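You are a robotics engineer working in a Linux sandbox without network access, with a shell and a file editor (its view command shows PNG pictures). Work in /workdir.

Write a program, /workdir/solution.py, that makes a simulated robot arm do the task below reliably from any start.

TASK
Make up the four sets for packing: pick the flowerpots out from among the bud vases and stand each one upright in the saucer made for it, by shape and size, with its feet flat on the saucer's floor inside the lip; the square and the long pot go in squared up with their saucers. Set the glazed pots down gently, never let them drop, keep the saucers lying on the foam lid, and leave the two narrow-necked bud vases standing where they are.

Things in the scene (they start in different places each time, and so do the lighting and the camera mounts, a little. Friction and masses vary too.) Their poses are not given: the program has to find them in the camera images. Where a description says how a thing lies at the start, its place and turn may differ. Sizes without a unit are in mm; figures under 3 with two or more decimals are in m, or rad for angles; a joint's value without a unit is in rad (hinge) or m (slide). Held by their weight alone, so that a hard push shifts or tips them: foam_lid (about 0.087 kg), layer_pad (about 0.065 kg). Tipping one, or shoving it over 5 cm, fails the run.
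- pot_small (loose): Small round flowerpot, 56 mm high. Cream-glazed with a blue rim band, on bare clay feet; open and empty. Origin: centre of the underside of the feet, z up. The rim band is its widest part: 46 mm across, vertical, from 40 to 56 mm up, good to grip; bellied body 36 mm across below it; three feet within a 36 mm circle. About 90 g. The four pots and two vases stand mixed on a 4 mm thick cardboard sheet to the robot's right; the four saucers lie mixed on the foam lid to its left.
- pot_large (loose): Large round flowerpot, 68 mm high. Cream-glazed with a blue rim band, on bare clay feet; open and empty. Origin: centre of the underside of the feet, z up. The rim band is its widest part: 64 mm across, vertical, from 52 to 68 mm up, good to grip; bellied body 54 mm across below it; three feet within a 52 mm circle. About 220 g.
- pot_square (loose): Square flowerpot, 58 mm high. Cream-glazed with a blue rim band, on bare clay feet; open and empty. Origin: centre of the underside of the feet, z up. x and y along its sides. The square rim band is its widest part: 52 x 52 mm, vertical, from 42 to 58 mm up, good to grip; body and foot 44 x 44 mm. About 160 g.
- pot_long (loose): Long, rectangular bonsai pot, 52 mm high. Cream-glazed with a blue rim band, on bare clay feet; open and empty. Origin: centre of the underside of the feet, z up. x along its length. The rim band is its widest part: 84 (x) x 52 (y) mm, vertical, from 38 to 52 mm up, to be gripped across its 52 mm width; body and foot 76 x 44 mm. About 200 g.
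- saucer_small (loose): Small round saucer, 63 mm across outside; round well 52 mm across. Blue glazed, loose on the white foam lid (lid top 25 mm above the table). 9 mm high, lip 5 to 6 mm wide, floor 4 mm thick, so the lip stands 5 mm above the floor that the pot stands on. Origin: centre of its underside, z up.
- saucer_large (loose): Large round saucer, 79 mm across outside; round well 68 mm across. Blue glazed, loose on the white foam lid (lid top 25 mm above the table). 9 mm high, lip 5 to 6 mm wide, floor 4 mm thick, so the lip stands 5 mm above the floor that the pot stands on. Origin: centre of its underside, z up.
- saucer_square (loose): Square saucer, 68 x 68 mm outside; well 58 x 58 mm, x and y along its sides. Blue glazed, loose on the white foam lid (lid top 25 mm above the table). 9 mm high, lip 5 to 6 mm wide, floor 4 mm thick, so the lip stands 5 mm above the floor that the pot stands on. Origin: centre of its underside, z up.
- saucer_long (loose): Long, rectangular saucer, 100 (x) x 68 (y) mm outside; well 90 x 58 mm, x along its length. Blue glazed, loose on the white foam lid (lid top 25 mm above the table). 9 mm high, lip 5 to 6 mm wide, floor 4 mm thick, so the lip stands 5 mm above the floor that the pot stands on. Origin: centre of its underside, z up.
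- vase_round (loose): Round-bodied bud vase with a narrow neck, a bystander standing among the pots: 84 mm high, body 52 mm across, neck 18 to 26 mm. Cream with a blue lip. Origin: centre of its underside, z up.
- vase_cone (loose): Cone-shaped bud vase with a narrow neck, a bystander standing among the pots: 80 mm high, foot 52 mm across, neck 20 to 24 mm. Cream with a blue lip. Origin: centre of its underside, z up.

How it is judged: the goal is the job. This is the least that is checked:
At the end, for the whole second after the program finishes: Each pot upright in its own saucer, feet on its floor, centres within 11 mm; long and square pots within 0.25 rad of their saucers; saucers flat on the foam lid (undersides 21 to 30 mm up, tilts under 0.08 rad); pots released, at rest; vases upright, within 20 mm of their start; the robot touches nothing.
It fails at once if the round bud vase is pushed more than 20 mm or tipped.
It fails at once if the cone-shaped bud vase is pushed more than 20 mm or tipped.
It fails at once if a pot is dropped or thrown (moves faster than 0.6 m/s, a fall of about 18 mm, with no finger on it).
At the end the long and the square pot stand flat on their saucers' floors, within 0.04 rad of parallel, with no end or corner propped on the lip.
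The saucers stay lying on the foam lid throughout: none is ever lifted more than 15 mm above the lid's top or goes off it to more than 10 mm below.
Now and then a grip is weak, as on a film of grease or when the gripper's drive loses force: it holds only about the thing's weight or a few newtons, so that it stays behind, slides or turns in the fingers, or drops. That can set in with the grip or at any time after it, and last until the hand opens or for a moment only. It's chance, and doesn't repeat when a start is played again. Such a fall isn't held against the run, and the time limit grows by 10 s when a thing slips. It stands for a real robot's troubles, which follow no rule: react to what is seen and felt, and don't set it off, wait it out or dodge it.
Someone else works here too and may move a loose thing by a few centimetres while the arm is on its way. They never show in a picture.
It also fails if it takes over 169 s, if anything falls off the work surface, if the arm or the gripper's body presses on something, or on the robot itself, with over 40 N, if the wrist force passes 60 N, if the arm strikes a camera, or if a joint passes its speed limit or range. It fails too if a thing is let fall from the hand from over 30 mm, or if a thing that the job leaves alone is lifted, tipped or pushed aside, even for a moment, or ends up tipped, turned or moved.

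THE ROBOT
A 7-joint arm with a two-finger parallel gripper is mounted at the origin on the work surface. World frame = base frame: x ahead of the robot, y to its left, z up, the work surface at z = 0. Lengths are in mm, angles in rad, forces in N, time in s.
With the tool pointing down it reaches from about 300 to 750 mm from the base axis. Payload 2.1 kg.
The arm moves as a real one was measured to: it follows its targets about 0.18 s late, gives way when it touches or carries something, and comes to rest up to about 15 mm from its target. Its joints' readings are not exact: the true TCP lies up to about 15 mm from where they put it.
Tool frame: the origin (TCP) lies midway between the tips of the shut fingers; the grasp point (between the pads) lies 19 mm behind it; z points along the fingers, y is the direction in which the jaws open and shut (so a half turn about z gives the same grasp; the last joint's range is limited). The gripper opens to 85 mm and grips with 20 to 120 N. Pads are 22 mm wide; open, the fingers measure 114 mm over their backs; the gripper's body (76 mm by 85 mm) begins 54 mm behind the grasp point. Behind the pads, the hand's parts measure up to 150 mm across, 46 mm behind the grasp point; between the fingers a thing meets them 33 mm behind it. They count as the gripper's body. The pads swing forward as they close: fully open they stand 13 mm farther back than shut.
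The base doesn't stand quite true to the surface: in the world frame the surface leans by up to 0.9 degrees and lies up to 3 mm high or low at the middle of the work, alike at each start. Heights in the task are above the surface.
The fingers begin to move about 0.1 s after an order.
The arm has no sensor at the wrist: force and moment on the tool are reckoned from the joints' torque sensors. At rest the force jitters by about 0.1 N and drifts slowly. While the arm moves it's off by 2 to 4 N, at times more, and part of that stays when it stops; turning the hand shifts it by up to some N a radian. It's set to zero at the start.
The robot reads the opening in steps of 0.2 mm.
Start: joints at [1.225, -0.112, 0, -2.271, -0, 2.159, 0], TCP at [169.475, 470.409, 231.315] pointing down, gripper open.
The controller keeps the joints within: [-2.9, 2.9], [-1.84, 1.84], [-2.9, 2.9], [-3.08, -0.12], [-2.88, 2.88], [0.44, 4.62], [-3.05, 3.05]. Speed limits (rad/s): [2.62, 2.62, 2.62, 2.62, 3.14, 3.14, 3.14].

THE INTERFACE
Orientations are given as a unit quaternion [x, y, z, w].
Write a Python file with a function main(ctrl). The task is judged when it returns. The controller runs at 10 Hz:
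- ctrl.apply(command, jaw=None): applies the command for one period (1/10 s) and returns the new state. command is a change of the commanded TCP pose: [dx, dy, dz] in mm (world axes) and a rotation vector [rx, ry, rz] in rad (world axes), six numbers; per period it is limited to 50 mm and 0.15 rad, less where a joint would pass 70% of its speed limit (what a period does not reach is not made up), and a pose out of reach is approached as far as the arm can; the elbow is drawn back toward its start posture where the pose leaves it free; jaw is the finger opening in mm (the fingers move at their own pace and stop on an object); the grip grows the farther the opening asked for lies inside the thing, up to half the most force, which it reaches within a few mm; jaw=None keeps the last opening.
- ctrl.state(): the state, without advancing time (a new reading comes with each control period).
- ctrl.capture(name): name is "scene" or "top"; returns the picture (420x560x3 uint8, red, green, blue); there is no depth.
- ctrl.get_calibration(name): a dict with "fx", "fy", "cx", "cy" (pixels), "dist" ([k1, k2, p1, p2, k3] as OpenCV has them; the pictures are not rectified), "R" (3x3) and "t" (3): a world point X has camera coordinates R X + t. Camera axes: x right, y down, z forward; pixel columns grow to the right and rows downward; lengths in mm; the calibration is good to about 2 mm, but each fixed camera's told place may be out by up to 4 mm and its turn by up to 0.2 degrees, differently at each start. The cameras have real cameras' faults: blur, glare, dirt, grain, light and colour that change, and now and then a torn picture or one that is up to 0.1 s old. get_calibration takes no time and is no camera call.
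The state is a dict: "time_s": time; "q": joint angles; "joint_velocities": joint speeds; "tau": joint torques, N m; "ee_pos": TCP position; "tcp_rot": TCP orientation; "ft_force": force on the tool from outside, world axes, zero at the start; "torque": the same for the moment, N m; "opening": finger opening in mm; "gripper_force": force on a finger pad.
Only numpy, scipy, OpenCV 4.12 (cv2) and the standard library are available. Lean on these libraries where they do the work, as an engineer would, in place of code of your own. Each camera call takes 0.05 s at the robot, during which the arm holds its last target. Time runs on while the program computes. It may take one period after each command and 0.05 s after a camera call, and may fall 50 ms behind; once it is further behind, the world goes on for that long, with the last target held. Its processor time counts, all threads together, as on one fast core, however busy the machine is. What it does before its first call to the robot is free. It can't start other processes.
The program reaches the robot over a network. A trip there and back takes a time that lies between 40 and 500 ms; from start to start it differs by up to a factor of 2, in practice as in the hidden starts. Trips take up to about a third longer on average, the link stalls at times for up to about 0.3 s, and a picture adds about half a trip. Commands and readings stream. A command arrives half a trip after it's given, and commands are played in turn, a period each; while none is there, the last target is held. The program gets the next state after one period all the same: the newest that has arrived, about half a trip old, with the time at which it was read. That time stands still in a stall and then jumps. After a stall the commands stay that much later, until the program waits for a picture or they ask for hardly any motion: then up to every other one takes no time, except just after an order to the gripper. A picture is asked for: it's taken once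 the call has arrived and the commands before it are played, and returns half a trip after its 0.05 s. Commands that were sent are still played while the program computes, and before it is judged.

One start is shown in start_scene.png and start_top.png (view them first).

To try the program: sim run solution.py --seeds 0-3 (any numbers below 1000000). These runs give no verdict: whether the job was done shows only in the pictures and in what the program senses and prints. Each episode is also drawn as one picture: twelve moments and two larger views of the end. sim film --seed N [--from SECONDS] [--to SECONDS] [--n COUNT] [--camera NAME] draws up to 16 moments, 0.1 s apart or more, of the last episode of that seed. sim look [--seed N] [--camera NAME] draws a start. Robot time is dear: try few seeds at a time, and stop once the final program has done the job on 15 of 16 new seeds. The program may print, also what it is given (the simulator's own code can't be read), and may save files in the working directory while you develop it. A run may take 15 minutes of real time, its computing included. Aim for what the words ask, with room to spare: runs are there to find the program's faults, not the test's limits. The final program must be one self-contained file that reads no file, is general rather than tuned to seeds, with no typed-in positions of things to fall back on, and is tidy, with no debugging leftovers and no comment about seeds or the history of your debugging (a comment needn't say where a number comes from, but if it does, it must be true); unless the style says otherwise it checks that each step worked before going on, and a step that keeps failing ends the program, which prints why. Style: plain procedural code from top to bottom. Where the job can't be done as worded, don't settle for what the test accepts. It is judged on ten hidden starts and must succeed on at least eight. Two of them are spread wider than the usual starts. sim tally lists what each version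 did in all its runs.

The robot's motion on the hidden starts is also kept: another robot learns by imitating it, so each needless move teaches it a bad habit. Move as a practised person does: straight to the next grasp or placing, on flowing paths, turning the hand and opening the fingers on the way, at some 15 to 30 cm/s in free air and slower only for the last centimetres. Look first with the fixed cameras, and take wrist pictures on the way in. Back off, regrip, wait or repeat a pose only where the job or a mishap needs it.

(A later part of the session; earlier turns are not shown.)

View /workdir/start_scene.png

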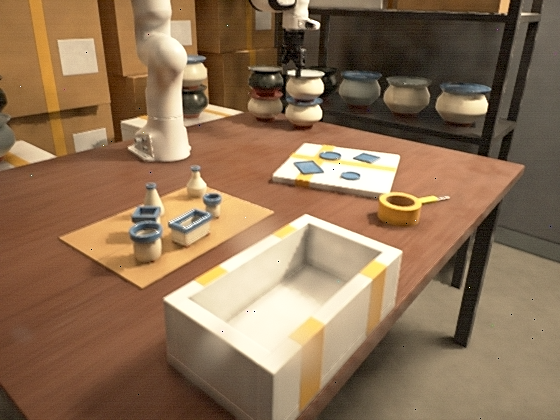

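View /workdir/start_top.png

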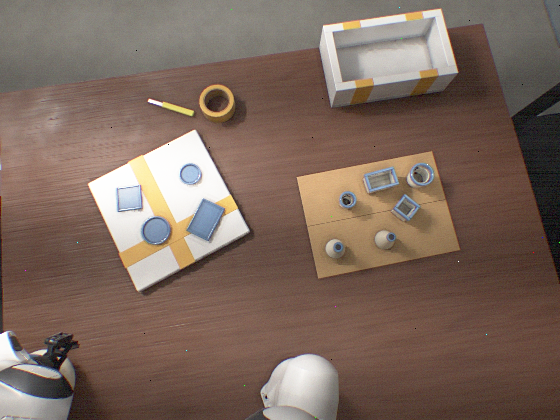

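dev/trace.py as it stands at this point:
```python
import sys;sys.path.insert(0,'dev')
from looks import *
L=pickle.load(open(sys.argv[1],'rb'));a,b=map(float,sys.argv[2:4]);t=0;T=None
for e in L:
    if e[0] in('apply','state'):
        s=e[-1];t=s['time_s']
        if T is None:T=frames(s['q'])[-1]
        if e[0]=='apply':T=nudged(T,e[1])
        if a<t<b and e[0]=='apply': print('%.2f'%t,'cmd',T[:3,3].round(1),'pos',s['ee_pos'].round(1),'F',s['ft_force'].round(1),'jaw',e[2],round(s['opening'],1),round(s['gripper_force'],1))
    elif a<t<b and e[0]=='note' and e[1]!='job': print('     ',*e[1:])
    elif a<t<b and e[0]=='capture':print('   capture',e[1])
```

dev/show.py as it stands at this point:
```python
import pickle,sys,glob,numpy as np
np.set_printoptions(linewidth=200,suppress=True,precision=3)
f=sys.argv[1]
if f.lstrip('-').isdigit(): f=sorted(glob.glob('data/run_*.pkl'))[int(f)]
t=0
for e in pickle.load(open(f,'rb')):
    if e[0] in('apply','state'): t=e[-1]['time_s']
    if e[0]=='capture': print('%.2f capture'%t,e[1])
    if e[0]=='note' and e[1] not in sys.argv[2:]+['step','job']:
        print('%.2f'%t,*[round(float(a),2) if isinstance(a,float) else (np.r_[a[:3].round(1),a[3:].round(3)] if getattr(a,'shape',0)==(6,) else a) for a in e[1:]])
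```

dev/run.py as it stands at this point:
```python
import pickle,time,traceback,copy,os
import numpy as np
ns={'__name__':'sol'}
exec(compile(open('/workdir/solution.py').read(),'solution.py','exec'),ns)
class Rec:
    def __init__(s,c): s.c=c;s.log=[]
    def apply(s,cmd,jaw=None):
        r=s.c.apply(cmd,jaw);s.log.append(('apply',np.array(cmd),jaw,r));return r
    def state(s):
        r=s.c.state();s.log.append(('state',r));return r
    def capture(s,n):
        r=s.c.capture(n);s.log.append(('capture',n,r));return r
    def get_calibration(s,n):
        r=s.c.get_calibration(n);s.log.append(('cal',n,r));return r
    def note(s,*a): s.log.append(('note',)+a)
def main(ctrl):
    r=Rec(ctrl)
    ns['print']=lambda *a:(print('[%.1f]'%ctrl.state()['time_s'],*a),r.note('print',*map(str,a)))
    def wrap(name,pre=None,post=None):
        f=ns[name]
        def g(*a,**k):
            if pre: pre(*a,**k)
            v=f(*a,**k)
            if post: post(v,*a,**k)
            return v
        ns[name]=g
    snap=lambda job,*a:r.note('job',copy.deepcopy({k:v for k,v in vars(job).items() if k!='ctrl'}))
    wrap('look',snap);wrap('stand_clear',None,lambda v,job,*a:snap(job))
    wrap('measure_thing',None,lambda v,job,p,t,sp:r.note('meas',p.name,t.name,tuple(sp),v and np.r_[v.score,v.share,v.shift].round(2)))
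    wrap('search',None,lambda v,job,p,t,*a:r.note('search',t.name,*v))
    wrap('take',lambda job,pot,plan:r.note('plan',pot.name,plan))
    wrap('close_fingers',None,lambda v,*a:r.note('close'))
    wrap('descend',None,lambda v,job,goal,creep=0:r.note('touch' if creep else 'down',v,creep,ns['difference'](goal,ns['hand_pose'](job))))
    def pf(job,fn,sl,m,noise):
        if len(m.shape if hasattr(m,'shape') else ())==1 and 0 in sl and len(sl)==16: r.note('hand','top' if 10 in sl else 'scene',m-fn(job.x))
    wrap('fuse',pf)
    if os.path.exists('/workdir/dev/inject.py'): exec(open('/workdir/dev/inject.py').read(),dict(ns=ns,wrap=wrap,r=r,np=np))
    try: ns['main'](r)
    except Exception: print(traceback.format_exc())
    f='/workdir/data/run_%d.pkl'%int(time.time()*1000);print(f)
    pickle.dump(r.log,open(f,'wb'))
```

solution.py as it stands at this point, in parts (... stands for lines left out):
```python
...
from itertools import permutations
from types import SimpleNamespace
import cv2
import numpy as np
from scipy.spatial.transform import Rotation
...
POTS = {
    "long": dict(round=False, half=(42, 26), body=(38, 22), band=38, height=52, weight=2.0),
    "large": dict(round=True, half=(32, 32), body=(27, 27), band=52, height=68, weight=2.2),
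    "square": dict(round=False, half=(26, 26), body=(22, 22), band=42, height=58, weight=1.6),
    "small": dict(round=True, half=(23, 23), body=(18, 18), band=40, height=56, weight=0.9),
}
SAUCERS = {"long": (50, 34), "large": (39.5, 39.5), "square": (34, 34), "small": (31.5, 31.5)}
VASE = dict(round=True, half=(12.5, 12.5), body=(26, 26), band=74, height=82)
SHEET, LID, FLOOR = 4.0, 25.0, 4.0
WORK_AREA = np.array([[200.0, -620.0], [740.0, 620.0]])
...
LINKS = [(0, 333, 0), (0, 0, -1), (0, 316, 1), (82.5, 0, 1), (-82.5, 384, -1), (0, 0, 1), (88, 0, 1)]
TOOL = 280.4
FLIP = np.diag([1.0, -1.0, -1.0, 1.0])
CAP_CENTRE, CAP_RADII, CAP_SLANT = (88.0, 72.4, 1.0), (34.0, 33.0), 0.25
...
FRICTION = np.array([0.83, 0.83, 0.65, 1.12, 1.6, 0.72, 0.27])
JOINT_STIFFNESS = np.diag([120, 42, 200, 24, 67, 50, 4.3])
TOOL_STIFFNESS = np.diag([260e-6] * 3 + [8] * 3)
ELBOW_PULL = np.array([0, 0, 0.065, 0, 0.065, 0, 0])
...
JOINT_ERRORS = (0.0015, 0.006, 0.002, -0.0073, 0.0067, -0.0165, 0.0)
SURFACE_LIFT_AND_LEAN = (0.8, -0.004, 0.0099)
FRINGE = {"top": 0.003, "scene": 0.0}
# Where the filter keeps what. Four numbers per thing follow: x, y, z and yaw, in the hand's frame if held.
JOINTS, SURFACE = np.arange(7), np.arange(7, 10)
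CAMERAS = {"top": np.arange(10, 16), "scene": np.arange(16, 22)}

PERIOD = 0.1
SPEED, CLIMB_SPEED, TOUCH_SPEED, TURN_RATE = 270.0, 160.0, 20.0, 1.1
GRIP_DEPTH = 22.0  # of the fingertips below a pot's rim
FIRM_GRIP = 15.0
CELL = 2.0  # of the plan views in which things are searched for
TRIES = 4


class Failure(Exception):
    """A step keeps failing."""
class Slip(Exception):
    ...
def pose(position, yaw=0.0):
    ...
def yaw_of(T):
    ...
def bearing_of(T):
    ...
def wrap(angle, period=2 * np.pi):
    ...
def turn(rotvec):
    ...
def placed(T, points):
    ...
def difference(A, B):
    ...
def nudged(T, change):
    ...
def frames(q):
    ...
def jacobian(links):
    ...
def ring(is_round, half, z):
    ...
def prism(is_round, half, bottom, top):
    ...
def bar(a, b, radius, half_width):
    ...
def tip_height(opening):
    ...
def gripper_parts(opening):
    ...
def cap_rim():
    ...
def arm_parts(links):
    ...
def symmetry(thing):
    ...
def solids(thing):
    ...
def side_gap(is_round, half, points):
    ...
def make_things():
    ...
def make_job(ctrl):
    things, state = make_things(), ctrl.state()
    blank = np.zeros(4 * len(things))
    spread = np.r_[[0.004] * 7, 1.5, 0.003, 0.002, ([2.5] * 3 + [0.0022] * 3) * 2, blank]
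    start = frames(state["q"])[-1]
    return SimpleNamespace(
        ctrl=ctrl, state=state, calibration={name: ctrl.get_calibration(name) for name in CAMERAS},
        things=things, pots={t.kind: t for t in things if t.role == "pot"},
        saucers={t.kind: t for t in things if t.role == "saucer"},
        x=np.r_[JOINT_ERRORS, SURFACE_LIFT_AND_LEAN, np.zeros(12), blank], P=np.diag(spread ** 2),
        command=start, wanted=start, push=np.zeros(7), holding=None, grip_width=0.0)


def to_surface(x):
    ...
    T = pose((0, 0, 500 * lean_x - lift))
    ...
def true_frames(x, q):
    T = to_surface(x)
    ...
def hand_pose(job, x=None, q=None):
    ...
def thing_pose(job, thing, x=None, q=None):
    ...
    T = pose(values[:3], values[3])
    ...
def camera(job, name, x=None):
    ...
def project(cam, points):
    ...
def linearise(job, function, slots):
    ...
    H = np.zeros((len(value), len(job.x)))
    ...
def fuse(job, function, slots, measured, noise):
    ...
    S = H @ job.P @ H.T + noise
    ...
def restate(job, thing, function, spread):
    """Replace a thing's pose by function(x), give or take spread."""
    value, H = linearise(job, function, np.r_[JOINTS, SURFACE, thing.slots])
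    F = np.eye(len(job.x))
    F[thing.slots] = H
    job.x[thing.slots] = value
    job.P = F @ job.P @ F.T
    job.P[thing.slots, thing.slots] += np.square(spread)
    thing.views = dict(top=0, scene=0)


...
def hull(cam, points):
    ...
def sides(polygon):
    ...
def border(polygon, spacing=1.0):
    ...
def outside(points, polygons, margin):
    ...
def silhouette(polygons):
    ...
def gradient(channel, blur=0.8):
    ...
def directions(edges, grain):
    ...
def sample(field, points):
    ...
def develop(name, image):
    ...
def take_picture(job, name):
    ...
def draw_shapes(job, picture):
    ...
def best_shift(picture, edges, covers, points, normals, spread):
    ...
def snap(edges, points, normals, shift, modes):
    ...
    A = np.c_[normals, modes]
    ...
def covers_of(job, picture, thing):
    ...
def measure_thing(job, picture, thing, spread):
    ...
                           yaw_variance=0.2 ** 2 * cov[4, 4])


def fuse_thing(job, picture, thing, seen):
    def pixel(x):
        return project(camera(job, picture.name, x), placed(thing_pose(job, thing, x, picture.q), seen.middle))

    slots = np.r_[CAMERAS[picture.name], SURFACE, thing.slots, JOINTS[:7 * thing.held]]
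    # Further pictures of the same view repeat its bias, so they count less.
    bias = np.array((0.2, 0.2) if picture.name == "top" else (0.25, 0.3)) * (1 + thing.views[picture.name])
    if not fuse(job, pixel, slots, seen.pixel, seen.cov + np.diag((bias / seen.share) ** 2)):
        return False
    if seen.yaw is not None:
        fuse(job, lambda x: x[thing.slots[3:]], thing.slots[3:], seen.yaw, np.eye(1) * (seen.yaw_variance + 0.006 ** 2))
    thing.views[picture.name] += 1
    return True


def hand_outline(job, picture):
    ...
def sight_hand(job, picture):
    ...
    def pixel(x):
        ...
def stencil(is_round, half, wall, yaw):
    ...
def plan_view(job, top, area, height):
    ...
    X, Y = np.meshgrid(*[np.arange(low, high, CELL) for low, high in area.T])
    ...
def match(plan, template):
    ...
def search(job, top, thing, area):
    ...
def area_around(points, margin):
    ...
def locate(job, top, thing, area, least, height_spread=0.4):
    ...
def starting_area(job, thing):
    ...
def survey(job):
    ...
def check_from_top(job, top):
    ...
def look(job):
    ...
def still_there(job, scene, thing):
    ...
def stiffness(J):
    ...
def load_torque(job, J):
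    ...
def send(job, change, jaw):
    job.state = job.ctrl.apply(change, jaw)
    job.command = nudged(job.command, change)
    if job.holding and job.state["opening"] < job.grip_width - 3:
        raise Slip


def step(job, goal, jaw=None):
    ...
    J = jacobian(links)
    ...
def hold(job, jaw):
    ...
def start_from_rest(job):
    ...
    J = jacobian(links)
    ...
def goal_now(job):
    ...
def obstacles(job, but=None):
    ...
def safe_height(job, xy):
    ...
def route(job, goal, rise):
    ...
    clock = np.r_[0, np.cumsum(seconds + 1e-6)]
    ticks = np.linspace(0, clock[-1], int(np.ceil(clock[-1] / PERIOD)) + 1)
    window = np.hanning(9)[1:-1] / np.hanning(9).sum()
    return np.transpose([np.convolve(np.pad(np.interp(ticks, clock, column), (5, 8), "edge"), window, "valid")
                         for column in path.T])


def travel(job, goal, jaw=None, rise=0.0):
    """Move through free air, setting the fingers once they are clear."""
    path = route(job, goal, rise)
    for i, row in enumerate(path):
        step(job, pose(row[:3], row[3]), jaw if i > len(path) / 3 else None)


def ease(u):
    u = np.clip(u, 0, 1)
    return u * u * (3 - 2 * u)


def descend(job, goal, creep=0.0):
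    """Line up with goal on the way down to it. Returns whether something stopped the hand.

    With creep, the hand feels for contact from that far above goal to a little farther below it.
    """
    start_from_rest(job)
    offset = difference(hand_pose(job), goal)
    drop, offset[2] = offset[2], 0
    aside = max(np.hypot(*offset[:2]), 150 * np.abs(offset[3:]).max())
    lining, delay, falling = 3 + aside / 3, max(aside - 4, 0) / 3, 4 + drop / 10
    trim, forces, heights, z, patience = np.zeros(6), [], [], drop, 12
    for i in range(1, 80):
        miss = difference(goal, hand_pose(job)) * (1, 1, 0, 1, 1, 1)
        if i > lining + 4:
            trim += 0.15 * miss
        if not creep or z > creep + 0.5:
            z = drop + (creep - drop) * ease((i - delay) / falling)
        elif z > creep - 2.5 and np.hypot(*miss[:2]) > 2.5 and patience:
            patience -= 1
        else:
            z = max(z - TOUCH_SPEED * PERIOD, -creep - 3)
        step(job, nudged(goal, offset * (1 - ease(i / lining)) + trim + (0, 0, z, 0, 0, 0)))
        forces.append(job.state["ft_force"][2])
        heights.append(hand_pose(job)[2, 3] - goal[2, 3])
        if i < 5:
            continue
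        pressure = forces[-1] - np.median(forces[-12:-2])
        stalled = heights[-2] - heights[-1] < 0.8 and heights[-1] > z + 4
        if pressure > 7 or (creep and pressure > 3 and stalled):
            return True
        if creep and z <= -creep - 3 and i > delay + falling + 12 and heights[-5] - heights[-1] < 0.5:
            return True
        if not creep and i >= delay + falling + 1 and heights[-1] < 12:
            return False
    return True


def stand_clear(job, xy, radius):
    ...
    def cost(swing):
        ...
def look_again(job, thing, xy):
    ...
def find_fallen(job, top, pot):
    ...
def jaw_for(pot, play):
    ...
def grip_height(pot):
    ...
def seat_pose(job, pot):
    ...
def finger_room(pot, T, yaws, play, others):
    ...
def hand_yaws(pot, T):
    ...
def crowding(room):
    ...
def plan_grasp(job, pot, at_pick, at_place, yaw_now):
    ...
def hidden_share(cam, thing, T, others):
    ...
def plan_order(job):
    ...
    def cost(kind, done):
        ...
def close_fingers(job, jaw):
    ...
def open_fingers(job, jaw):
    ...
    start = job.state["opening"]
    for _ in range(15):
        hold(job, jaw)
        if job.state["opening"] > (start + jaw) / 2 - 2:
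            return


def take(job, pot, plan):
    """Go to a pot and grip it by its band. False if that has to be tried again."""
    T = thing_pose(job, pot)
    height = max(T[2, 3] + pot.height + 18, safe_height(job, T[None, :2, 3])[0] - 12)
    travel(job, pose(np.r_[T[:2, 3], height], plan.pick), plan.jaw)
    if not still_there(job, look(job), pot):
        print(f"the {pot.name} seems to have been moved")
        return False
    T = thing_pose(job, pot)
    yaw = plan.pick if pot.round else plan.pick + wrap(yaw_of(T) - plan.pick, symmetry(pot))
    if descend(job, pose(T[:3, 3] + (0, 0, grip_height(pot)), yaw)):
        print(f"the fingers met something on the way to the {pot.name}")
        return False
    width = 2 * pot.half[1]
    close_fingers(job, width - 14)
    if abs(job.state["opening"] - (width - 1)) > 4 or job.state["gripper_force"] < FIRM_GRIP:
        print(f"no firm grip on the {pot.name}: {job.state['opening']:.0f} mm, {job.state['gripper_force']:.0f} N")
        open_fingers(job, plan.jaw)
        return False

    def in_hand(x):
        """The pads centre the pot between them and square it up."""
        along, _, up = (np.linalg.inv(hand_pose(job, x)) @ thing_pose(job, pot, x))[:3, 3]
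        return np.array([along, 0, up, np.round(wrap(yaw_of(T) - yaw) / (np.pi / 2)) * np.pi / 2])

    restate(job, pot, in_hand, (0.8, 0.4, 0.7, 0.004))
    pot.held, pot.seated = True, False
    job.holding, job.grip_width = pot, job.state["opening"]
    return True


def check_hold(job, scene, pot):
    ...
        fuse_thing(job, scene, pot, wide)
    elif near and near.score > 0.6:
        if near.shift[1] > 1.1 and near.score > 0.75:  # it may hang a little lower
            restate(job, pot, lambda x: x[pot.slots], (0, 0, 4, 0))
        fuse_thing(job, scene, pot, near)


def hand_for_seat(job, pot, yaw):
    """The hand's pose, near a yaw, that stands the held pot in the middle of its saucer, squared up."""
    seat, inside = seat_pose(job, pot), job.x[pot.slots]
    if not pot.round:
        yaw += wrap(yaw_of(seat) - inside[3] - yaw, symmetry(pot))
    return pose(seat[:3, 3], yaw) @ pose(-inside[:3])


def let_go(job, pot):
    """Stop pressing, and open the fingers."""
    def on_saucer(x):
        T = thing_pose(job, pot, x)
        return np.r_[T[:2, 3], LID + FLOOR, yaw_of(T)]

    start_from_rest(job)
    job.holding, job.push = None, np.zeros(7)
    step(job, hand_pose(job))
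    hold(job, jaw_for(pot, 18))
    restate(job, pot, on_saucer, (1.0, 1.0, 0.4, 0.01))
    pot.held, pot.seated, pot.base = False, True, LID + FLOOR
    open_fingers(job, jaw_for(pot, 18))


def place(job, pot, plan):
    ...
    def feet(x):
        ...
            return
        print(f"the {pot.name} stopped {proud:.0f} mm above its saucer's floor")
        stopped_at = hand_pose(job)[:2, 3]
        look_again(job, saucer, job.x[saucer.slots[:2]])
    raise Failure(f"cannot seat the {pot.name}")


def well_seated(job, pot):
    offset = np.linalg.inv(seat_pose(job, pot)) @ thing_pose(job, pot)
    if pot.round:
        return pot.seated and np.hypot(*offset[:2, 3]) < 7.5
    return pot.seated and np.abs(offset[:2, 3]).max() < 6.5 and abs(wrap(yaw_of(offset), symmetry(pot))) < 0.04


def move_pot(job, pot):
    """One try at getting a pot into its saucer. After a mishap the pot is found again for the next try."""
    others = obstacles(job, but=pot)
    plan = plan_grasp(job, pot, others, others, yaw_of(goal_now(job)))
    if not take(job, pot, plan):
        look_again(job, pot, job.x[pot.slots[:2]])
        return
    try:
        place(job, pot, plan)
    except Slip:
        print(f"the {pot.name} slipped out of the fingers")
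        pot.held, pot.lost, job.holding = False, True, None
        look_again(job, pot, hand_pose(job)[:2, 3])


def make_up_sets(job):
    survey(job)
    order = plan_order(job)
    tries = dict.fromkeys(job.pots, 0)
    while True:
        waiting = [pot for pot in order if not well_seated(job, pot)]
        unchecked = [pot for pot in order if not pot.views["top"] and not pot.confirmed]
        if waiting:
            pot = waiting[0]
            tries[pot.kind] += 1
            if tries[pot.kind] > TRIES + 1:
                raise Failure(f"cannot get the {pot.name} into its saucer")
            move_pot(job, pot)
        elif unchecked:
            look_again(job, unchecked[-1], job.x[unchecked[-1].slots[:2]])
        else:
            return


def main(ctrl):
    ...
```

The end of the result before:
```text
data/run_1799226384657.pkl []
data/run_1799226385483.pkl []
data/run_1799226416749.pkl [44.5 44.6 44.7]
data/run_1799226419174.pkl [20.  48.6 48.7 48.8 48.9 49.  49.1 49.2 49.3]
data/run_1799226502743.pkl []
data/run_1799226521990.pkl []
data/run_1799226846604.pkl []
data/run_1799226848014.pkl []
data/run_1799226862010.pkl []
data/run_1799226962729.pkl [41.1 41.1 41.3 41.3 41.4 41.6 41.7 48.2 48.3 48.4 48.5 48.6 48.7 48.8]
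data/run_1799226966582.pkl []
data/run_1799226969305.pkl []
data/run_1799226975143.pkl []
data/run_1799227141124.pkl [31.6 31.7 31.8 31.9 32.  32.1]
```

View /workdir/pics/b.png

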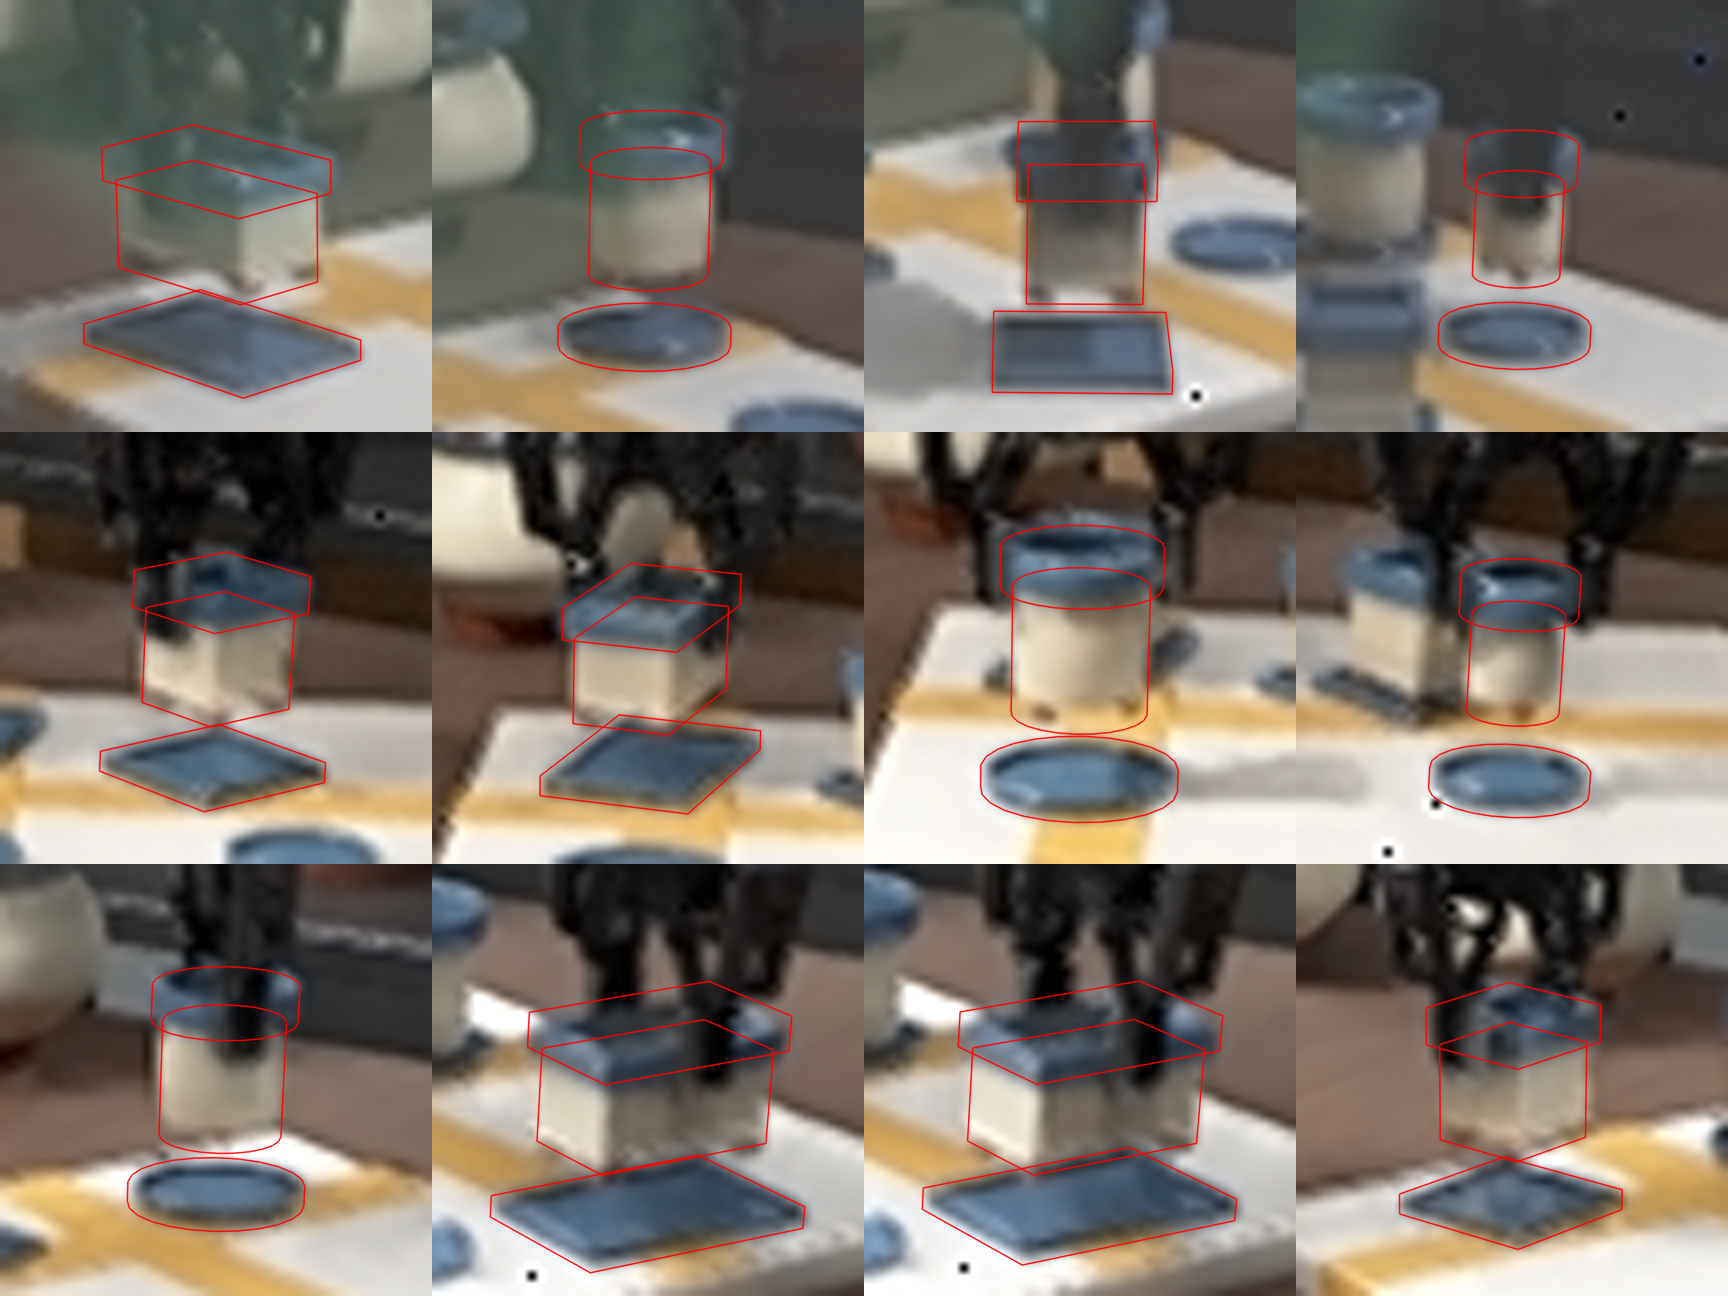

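```bash
cd /workdir; python3 dev/trace.py data/run_1799226416749.pkl 43.8 45.2 | grep cmd; echo; python3 dev/trace.py data/run_1799226419174.pkl 19.2 20.9| grep cmd; echo; python3 dev/trace.py data/run_1799226419174.pkl 47.8 50.3| grep cmd; python3 dev/show.py data/run_1799226419174.pkl | grep "touch\|scene small pot";python3 dev/show.py data/run_1799226416749.pkl | grep "touch\|scene small pot"
```

```text
43.84 cmd [ 441.1 -270.7   36. ] pos [ 437.2 -267.2   40.8] F [1.6 0.2 0.1] jaw 32 71.9 0.0
43.92 cmd [ 441.1 -270.7   36. ] pos [ 437.  -267.1   37.6] F [ 1.3 -0.2 -0.2] jaw 32 71.9 0.0
44.04 cmd [ 441.1 -270.7   36. ] pos [ 437.1 -266.7   35.9] F [ 1.1 -0.1  0.3] jaw 32 70.6 0.0
44.15 cmd [ 441.1 -270.7   36. ] pos [ 437.6 -266.4   35.9] F [1.1 0.  0.4] jaw 32 55.3 0.0
44.24 cmd [ 441.1 -270.7   36. ] pos [ 438.7 -266.8   36.8] F [ 1.3 -0.7  0.9] jaw 32 44.4 61.2
44.35 cmd [ 441.1 -270.7   36. ] pos [ 439.1 -266.8   37. ] F [ 0.3  0.3 -1.4] jaw 32 44.4 61.1
44.44 cmd [ 440.8 -269.6   41.2] pos [ 439.2 -266.4   36.8] F [ 0.5  0.  -1.3] jaw None 44.4 61.1
44.53 cmd [ 439.3 -268.1   46.8] pos [ 439.3 -266.1   36.6] F [ 0.7  0.1 -0.8] jaw None 46.0 14.3
44.65 cmd [ 437.3 -266.1   54.5] pos [ 439.3 -265.9   36.5] F [ 0.5 -0.   0.8] jaw None 46.0 13.6
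44.74 cmd [ 437.3 -261.    64.6] pos [ 439.3 -265.9   36.6] F [ 0.5 -0.2 -0.7] jaw None 46.0 13.4
44.84 cmd [ 438.9 -251.5   75.3] pos [ 440.  -266.3   38.3] F [ 1.  -0.1 -1.5] jaw None 44.2 61.1
44.95 cmd [ 441.9 -236.2   84.6] pos [ 440.5 -265.9   42.8] F [ 0.6  0.  -2.5] jaw None 44.2 61.1
45.03 cmd [ 446.1 -215.4   91.2] pos [ 441.2 -264.1   48.3] F [ 0.2 -0.  -2.8] jaw None 44.2 61.1
45.14 cmd [ 451.2 -190.8   95.8] pos [ 443.9 -258.7   58.5] F [ 0.7  0.4 -2.8] jaw None 44.2 61.1

19.26 cmd [ 454.3 -336.2   33.6] pos [ 456.4 -335.    32.7] F [-0.5  1.  -1.4] jaw 38 51.1 63.3
19.35 cmd [ 454.3 -336.2   33.6] pos [ 456.3 -334.8   32.5] F [-0.7  1.3  2. ] jaw 38 51.1 63.7
19.45 cmd [ 455.1 -336.1   40.9] pos [ 456.3 -334.8   32.5] F [-0.9  1.4  2.7] jaw None 51.1 63.7
19.55 cmd [ 453.9 -335.    46. ] pos [ 456.3 -334.8   32.5] F [-0.8  1.3  2.8] jaw None 51.1 63.7
19.65 cmd [ 452.9 -333.5   53.6] pos [ 456.3 -334.8   32.5] F [-0.   0.9  0.4] jaw None 51.1 63.5
19.76 cmd [ 452.8 -330.2   64. ] pos [ 456.5 -334.9   32.8] F [-0.6  0.9 -1.6] jaw None 51.1 63.4
19.86 cmd [ 455.  -320.9   75.8] pos [ 457.1 -335.4   34.5] F [-0.5  0.4 -2.2] jaw None 51.1 63.4
19.96 cmd [ 458.1 -306.4   87.2] pos [ 457.8 -335.3   38.8] F [-0.2 -0.2 -3.1] jaw None 51.1 63.4
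20.03 cmd [ 462.2 -286.7   96.8] pos [ 458.5 -334.4   44.3] F [-0.5 -0.6 -2.6] jaw None 51.7 13.3
20.16 cmd [ 467.  -263.3  104.8] pos [ 461.6 -329.5   57.6] F [-0.7 -0.8 -3.4] jaw None 50.8 69.6
20.25 cmd [ 472.2 -238.6  111.5] pos [ 465.3 -321.1   69.2] F [-0.8 -0.2 -2.6] jaw None 50.8 69.6
20.34 cmd [ 478.3 -214.2  115.5] pos [ 469.7 -307.8   80.4] F [-1.9 -1.3 -2.7] jaw None 50.8 69.6
20.44 cmd [ 484.2 -189.3  118.1] pos [ 475.3 -287.1   91.1] F [-1.6 -2.4 -2.2] jaw None 50.8 69.6
20.55 cmd [ 490.1 -163.8  119.3] pos [ 482.  -259.5  100.2] F [-1.6 -1.6 -0.3] jaw None 50.8 69.6
20.66 cmd [ 496.1 -138.   119.8] pos [ 488.9 -230.1  106.7] F [-1.9 -0.8 -1. ] jaw None 50.8 69.6
20.76 cmd [ 501.9 -112.   120. ] pos [ 494.1 -202.8  110.3] F [-1.1 -0.4 -0.8] jaw None 50.8 69.6
20.85 cmd [507.7 -85.9 120. ] pos [ 498.1 -178.2  112.2] F [-1.4 -1.  -0.6] jaw None 50.8 69.7

47.88 cmd [ 365.3 -178.7  146.5] pos [ 340.5 -260.8  138.4] F [-1.2 -0.6 -0.2] jaw None 44.4 61.1
47.98 cmd [ 377.  -154.1  144.4] pos [ 350.1 -240.1  143.9] F [-1.3 -0.   0. ] jaw None 44.4 61.1
48.08 cmd [ 388.  -129.5  142.3] pos [ 360.3 -216.2  146. ] F [-1.  -0.6 -0.4] jaw None 44.4 61.1
48.18 cmd [ 398.8 -104.8  140.3] pos [ 370.1 -188.9  144.8] F [-1.2 -0.2 -0.8] jaw None 44.4 61.1
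48.28 cmd [409.4 -80.1 138.4] pos [ 379.9 -163.6  142.5] F [-1.9 -0.3 -0.1] jaw None 44.4 61.1
48.38 cmd [421.1 -56.  133.7] pos [ 388.8 -140.6  141.2] F [-1.3 -0.1  0.6] jaw None 44.4 61.1
48.48 cmd [436.5 -33.  132.7] pos [ 398.1 -115.7  140.9] F [-1.2  0.1 -0. ] jaw None 44.4 61.1
48.58 cmd [449.3  -8.4 131.3] pos [406.9 -88.9 140.3] F [-0.9 -0.2  0.1] jaw None 45.7 16.3
48.67 cmd [460.9  16.8 129.7] pos [413.4 -66.8 137.9] F [-1.6  0.1  0.4] jaw None 46.0 14.3
48.78 cmd [471.9  42.  128. ] pos [423.5 -41.8 135.6] F [-1.6 -0.   0.9] jaw None 46.0 14.3
48.88 cmd [482.5  67.2 126.2] pos [434.3 -20.4 134.4] F [-2.3 -0.7  0.2] jaw None 46.0 14.2
48.98 cmd [493.1  90.6 124.2] pos [447.5   6.3 133. ] F [-1.2 -0.7 -0.1] jaw None 46.0 14.2
49.07 cmd [503.7 115.  122.2] pos [457.2  27.8 131.7] F [-1.   0.1  0.3] jaw None 46.0 14.2
49.18 cmd [514.2 139.5 120.2] pos [470.   58.1 129.8] F [-0.8  0.2 -0.3] jaw None 46.0 14.2
49.28 cmd [524.1 162.9 117.3] pos [481.   82.7 127.9] F [-1.4  0.  -0.2] jaw None 46.0 14.3
49.38 cmd [532.1 182.3 113. ] pos [492.1 107.3 125.9] F [-1.6 -0.6 -0.8] jaw None 46.0 14.3
49.48 cmd [537.7 195.8 107.6] pos [501.6 129.7 123.9] F [-1.   1.2  0.3] jaw None 46.0 14.3
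49.58 cmd [541.  201.6 102.4] pos [512.  155.1 121. ] F [-2.   0.1  0.3] jaw None 46.0 14.3
49.67 cmd [542.1 203.6  98.5] pos [519.4 174.4 117.5] F [-2.4  0.2  0.6] jaw None 46.0 14.3
49.77 cmd [542.  204.   96.8] pos [525.2 190.2 112.8] F [-2.2  0.9  0.6] jaw None 46.0 14.3
49.88 cmd [540.6 203.6  96.3] pos [529.9 201.5 105.4] F [-2.2  0.9  0.3] jaw None 46.0 14.2
49.98 cmd [539.  203.1  97.1] pos [531.9 204.2 100.1] F [-1.9  0.9  0.2] jaw None 46.0 14.2
50.08 cmd [537.8 202.6  97.8] pos [533.5 203.1  95.9] F [-1.1  1.   0.2] jaw None 46.0 14.2
1.25 meas scene small pot (0.7, 0.7) [ 0.98  1.   -0.25 -0.04]
12.79 touch True 9.48 [-0.6   -0.     0.8   -0.001  0.004  0.001]
24.52 touch True 9.12 [-0.6    0.9   -5.7    0.     0.002  0.004]
30.11 touch True 9.06 [-0.8    0.4   -5.5    0.002  0.004 -0.001]
40.23 touch True 8.94 [-0.4   -0.1   -0.6   -0.001  0.004  0.002]
44.87 meas scene small pot (0.6, 0.6) [ 0.98  1.   -0.21 -0.18]
44.87 meas scene small pot (9, 4) [ 0.98  1.   -0.21 -0.18]
50.52 meas scene small pot (0.6, 0.6) None
50.52 meas scene small pot (1.5, 3) None
52.12 touch True 9.2 [-1.5   -0.1    0.    -0.     0.005  0.001]
1.25 meas scene small pot (0.7, 0.7) [ 0.97  1.   -0.22 -0.05]
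12.72 touch True 9.18 [-1.6    0.4   -0.3    0.002  0.002  0.001]
23.07 touch True 8.81 [-0.2    0.2   -0.9    0.001  0.003  0.001]
38.93 touch True 8.75 [-0.    -0.1   -0.9    0.001 -0.001  0.004]
42.83 meas scene small pot (0.6, 0.6) [0.96 0.87 0.04 0.24]
42.83 meas scene small pot (9, 4) [ 0.97  0.85 -0.2   0.25]
48.53 meas scene small pot (0.6, 0.6) None
48.53 meas scene small pot (1.5, 3) None
50.52 touch True 9.26 [-0.1   -0.1   -0.5   -0.     0.002 -0.   ]
```

```bash
cd /workdir; export OMP_NUM_THREADS=1; python3 - <<'E'
s=open('solution.py').read()
def rep(a,b):
    global s
    assert s.count(a)==1,(a,s.count(a));s=s.replace(a,b)
def cut(a,b,new):
    global s
    i=s.index(a);j=s.index(b,i);s=s[:i]+new+s[j:]
rep("FIRM_GRIP = 15.0","FIRM_GRIP = 30.0")
rep("holding=None, grip_width=0.0)","holding=None, grip_width=0.0, weakened=False)")
rep('''        raise Slip
''','''        raise Slip
    if job.holding and job.state["gripper_force"] < FIRM_GRIP:
        job.weakened = True
''')
cut("def travel(job","def ease",'''def travel(job, goal, jaw=None, rise=0.0):
    """Move through free air, setting the fingers once they are clear."""
    path = route(job, goal, rise)
    for i, row in enumerate(path):
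        step(job, pose(row[:3], row[3]), jaw if i > len(path) / 3 else None)


''')
rep('''            z = max(z - TOUCH_SPEED * PERIOD, -creep - 3)''','''            z = max(z - TOUCH_SPEED * PERIOD, -REACH_BELOW)''')
rep("z <= -creep - 3 and","z <= -REACH_BELOW and")
rep("above goal to a little farther below it.","above goal to REACH_BELOW under it.")
rep("FIRM_GRIP = 30.0","REACH_BELOW = 13.0  # the expected floor, when feeling for it\nFIRM_GRIP = 30.0")
cut("def take(job","def hand_for_seat",'''def reach_for(job, pot, plan):
    """Bring the open fingers around a pot's band. False if the pot was not there."""
    T = thing_pose(job, pot)
    height = max(T[2, 3] + pot.height + 18, safe_height(job, T[None, :2, 3])[0] - 12)
    travel(job, pose(np.r_[T[:2, 3], height], plan.pick), plan.jaw)
    if not still_there(job, look(job), pot):
        print(f"the {pot.name} seems to have been moved")
        return False
    T = thing_pose(job, pot)
    yaw = plan.pick if pot.round else plan.pick + wrap(yaw_of(T) - plan.pick, symmetry(pot))
    if descend(job, pose(T[:3, 3] + (0, 0, grip_height(pot)), yaw)):
        print(f"the fingers met something on the way to the {pot.name}")
        return False
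    return True


def grip(job, pot):
    """Close on a pot. False if the opening or the force is not that of a good grip."""
    def in_hand(x):
        """The pads centre the pot between them and square it up."""
        T = np.linalg.inv(hand_pose(job, x)) @ thing_pose(job, pot, x)
        return np.array([T[0, 3], 0, T[2, 3], np.round(yaw_of(T) / (np.pi / 2)) * np.pi / 2])

    width = 2 * pot.half[1]
    close_fingers(job, width - 14)
    if abs(job.state["opening"] - (width - 1)) > 4 or job.state["gripper_force"] < FIRM_GRIP:
        print(f"no firm grip on the {pot.name}: {job.state['opening']:.0f} mm, {job.state['gripper_force']:.0f} N")
        return False
    restate(job, pot, in_hand, (0.8, 0.4, 0.7, 0.004))
    pot.held, pot.seated = True, False
    job.holding, job.grip_width, job.weakened = pot, job.state["opening"], False
    return True


def let_go(job, pot, base, jaw):
    """Stop pressing the held pot on what it stands on, and open the fingers."""
    def standing(x):
        T = thing_pose(job, pot, x)
        return np.r_[T[:2, 3], base, yaw_of(T)]

    start_from_rest(job)
    job.holding, job.push = None, np.zeros(7)
    step(job, hand_pose(job))
    hold(job, jaw)
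    restate(job, pot, standing, (1.0, 1.0, 0.4, 0.01))
    pot.held, pot.base = False, base
    open_fingers(job, jaw)


def carry(job, pot, plan):
    """Lift a gripped pot over to its saucer. If the grip fails at once, leave it standing and return False."""
    start = hand_pose(job)
    for i, row in enumerate(route(job, hover_pose(job, pot, plan), rise=42)):
        step(job, pose(row[:3], row[3]))
        if job.weakened and i < 4:
            print(f"the grip on the {pot.name} is weak")
            for _ in range(5):
                step(job, start)
            let_go(job, pot, pot.base, plan.jaw)
            return False
    return True


def hangs_low(job, scene, pot):
    """Whether the held pot may have slid down in the fingers."""
    seen = measure_thing(job, scene, pot, (0.6, 0.9))
    return job.weakened or bool(seen and seen.score > 0.75 and seen.shift[1] > 1.1)


''')
cut("def let_go(job, pot):","def well_seated",'''def hover_pose(job, pot, plan):
    return hand_for_seat(job, pot, plan.place) @ pose((0, 0, 30))


def set_down(job, pot, plan):
    """From above its saucer, lower the held pot until its feet are felt on the floor, and let go."""
    def feet(x):
        return thing_pose(job, pot, x)[2:3, 3]

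    saucer, slots = job.saucers[pot.kind], np.r_[JOINTS, SURFACE, pot.slots]
    stopped_at = np.full(2, np.inf)
    for _ in range(TRIES):
        scene = look(job)
        if still_there(job, scene, saucer):
            H = linearise(job, feet, slots)[1]
            low = hangs_low(job, scene, pot) or H @ job.P @ H.T > 3.0 ** 2
            descend(job, hand_for_seat(job, pot, plan.place), creep=18 if low else 9)
            proud, here = feet(job.x)[0] - LID - FLOOR, hand_pose(job)[:2, 3]
            # A stop at the lip's height is taken for the lip, unless the pot is known to hang low
            # or it stops there again after a second look at the saucer.
            if not 3.0 < proud < 8.5 or low or job.weakened or np.linalg.norm(here - stopped_at) < 4:
                if abs(proud) < 3.0 and not (low or job.weakened):
                    fuse(job, feet, slots, LID + FLOOR, np.eye(1) * 0.7 ** 2)
                let_go(job, pot, LID + FLOOR, jaw_for(pot, 18))
                pot.seated = True
                return
            print(f"the {pot.name} stopped {proud:.0f} mm above its saucer's floor")
            stopped_at = here
        else:
            print(f"the {saucer.name} seems to have been moved")
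        look_again(job, saucer, job.x[saucer.slots[:2]])
        travel(job, hover_pose(job, pot, plan))
    raise Failure(f"cannot seat the {pot.name}")


''')
cut("def move_pot","def make_up_sets",'''def move_pot(job, pot):
    """One try at getting a pot into its saucer. After a mishap the pot is found again for the next try."""
    others = obstacles(job, but=pot)
    plan = plan_grasp(job, pot, others, others, yaw_of(goal_now(job)))
    try:
        if reach_for(job, pot, plan):
            for _ in range(TRIES):
                if not grip(job, pot):
                    open_fingers(job, plan.jaw)
                    break
                if carry(job, pot, plan):
                    set_down(job, pot, plan)
                    return
        look_again(job, pot, job.x[pot.slots[:2]])
    except Slip:
        print(f"the {pot.name} slipped out of the fingers")
        pot.held, pot.lost, job.holding = False, True, None
        look_again(job, pot, hand_pose(job)[:2, 3])


''')
rep('''    slots = np.r_[CAMERAS[picture.name], SURFACE, thing.slots, JOINTS[:7 * thing.held]]
''','''    slots = np.r_[CAMERAS[picture.name], SURFACE, thing.slots]
''')
rep("placed(thing_pose(job, thing, x, picture.q), seen.middle)","placed(thing_pose(job, thing, x), seen.middle)")
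rep('''    thing.views = dict(top=0, scene=0)
''','''    thing.views, thing.confirmed = dict(top=0, scene=0), False
''')
open('solution.py','w').write(s)
s=open('dev/run.py').read().replace("wrap('take'","wrap('reach_for'")
open('dev/run.py','w').write(s)
E
cat > dev/inject.py <<'E'
# pretend that things were moved: falsify the estimate while the arm is on its way
rng=np.random.default_rng();done=set()
def shove(job,t):
    if t.name in done: return
    done.add(t.name);a=rng.uniform(0,6.28);d=rng.uniform(18,40)
    if len(done)%3==0: a=2.2+np.pi*rng.integers(2)
    job.x[t.slots[:2]]+=d*np.array([np.cos(a),np.sin(a)]);job.x[t.slots[3]]+=rng.uniform(-.3,.3)*(not t.round)
    print('INJECT',t.name,round(d),round(a,1))
wrap('reach_for',lambda job,pot,plan:shove(job,pot))
wrap('carry',lambda job,pot,plan:shove(job,job.saucers[pot.kind]))
E
sim run dev/run.py --seeds 22-23 | grep -v "drawn\|printed"
```

```text
seed 22: ran (89.73 s, 1.45 s of it while the program computed)
  peaks (forces smoothed over 0.04 s; joint_speed as a share of its limit): {'wrist_N': 10.09, 'joint_speed': 0.33}
    INJECT long pot 38 5.4
    [6.6] the long pot seems to have been moved
    [9.0] the long pot is 38 mm from where it was
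    INJECT long saucer 30 1.6
    [17.1] the long saucer seems to have been moved
    [19.2] the long saucer is 30 mm from where it was
    INJECT small pot 25 2.2
    [27.7] the small pot seems to have been moved
    [29.9] the small pot is 25 mm from where it was
    INJECT small saucer 38 5.5
    [38.5] the small saucer seems to have been moved
    [40.6] the small saucer is 38 mm from where it was
    INJECT square pot 37 3.8
    [49.5] the square pot seems to have been moved
    [51.7] the square pot is 38 mm from where it was
    INJECT square saucer 38 2.2
    [60.1] the square saucer seems to have been moved
    [62.3] the square saucer is 38 mm from where it was
    INJECT large pot 31 2.8
    [70.6] the large pot seems to have been moved
    [72.7] the large pot is 31 mm from where it was
    INJECT large saucer 40 3.6
    [80.1] the large saucer seems to have been moved
    [82.1] the large saucer is 40 mm from where it was
    [88.3] the long pot stands in its saucer, 2.0 mm off centre, 0.000 rad askew
    [88.3] the large pot stands in its saucer, 0.8 mm off centre
    [88.3] the square pot stands in its saucer, 1.8 mm off centre, 0.006 rad askew
    [88.3] the small pot stands in its saucer, 0.8 mm off centre
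    /workdir/data/run_1799227528032.pkl
seed 23: ran (83.54 s, 1.47 s of it while the program computed)
  peaks (forces smoothed over 0.04 s; joint_speed as a share of its limit): {'wrist_N': 11.87, 'joint_speed': 0.28}
    INJECT long pot 39 5.9
    [5.8] the long pot seems to have been moved
    [8.0] the long pot is 39 mm from where it was
    INJECT long saucer 29 6.0
    [16.6] the long saucer seems to have been moved
    [18.7] the long saucer is 29 mm from where it was
    INJECT large pot 27 2.2
    [27.1] the large pot seems to have been moved
    [29.0] the large pot is 27 mm from where it was
    INJECT large saucer 26 2.4
    [36.5] the large saucer seems to have been moved
    [39.4] the large saucer is 26 mm from where it was
    INJECT square pot 23 1.9
    [47.9] the square pot seems to have been moved
    [49.8] the square pot is 23 mm from where it was
    INJECT square saucer 29 2.2
    [56.7] the square saucer seems to have been moved
    [58.6] the square saucer is 29 mm from where it was
    INJECT small pot 35 3.5
    [65.6] the small pot seems to have been moved
    [67.5] the small pot is 36 mm from where it was
    INJECT small saucer 21 4.3
    [74.2] the small saucer seems to have been moved
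    [76.2] the small saucer is 21 mm from where it was
    [82.1] the long pot stands in its saucer, 2.4 mm off centre, 0.006 rad askew
    [82.1] the large pot stands in its saucer, 2.7 mm off centre
    [82.1] the square pot stands in its saucer, 2.8 mm off centre, 0.005 rad askew
    [82.1] the small pot stands in its saucer, 1.4 mm off centre
    /workdir/data/run_1799227522351.pkl
2 run
```

```bash
cd /workdir; mv dev/inject.py dev/inject_move.py; cat > dev/inject.py <<'E'
rng=np.random.default_rng();done=set();plan={};gone=set()
def arm(job,pot,pl):
    if pot.name not in done:
        done.add(pot.name);n=len(ns['route'](job,ns['hover_pose'](job,pot,pl),42));plan['n']=int(rng.uniform(9,n-5));print('INJECT drop',pot.name,plan['n'],n)
wrap('carry',arm)
send=ns['send']
def send2(job,change,jaw):
    if 'n' in plan:
        plan['n']-=1
        if plan['n']==0: jaw=2*job.holding.half[1]+5;plan['w']=2*job.holding.half[1]-14
        if plan['n']==-3: jaw=plan['w'];del plan['n']
    send(job,change,jaw)
ns['send']=send2
mp=ns['move_pot'];ws=ns['well_seated']
def mp2(job,pot):
    try: mp(job,pot)
    except ns['Failure'] as e: print('GIVE UP',str(e));gone.add(pot.name);pot.confirmed=True
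ns['move_pot']=mp2;ns['well_seated']=lambda job,pot:pot.name in gone or ws(job,pot)
E
sim run dev/run.py --seeds 24-25 | grep -v "printed"
```

```text
seed 24: ran (72.87 s, 2.3 s of it while the program computed)
  peaks (forces smoothed over 0.04 s; joint_speed as a share of its limit): {'wrist_N': 14.91, 'joint_speed': 0.31}
    INJECT drop large pot 10 26
    [8.0] the large pot slipped out of the fingers
    [16.7] the long saucer is 9 mm from where it was
    [16.7] the square saucer is 6 mm from where it was
    [16.7] the small saucer is 6 mm from where it was
    [16.8] the large saucer seems to have been moved
    [18.7] the large saucer is 8 mm from where it was
    [22.4] the large pot stopped 5 mm above its saucer's floor
    [33.5] the large pot is 4 mm from where it was
    INJECT drop square pot 13 33
    [37.0] the square pot slipped out of the fingers
    GIVE UP cannot find the square pot standing anywhere
    INJECT drop small pot 22 31
    [47.7] the small pot slipped out of the fingers
    GIVE UP cannot find the small pot standing anywhere
    INJECT drop long pot 27 33
    [59.0] the long pot slipped out of the fingers
    [61.0] the long saucer is 7 mm from where it was
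    [71.4] the long pot is 5 mm from where it was
    [71.4] the long pot stands in its saucer, 5.0 mm off centre, 0.000 rad askew
    [71.4] the large pot stands in its saucer, 1.6 mm off centre
    [71.4] the square pot stands in its saucer, 672.6 mm off centre, 0.163 rad askew
    [71.4] the small pot stands in its saucer, 595.9 mm off centre
    /workdir/data/run_1799227740890.pkl
seed 25: ran (69.41 s, 2.73 s of it while the program computed)
  peaks (forces smoothed over 0.04 s; joint_speed as a share of its limit): {'wrist_N': 12.65, 'joint_speed': 0.46}
    INJECT drop large pot 18 25
    [9.3] the large pot slipped out of the fingers
    [16.1] no firm grip on the large pot: 62 mm, 12 N
    [18.6] the large pot is 6 mm from where it was
    INJECT drop long pot 19 27
    [34.0] the long pot slipped out of the fingers
    [36.0] the second vase is 10 mm from where it was
    GIVE UP cannot find the long pot standing anywhere
    INJECT drop square pot 9 37
    [45.1] the square pot slipped out of the fingers
    INJECT drop small pot 10 33
    [65.3] the small pot slipped out of the fingers
    [67.2] the first vase is 7 mm from where it was
    GIVE UP cannot find the small pot standing anywhere
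    [68.0] the long pot stands in its saucer, 459.8 mm off centre, 1.481 rad askew
    [68.0] the large pot stands in its saucer, 1.6 mm off centre
    [68.0] the square pot stands in its saucer, 1.9 mm off centre, 0.002 rad askew
    [68.0] the small pot stands in its saucer, 568.2 mm off centre
    /workdir/data/run_1799227753840.pkl
seed 24 drawn, picture: /workdir/pics/film_39_24.png
seed 25 drawn, picture: /workdir/pics/film_39_25.png
2 run
```

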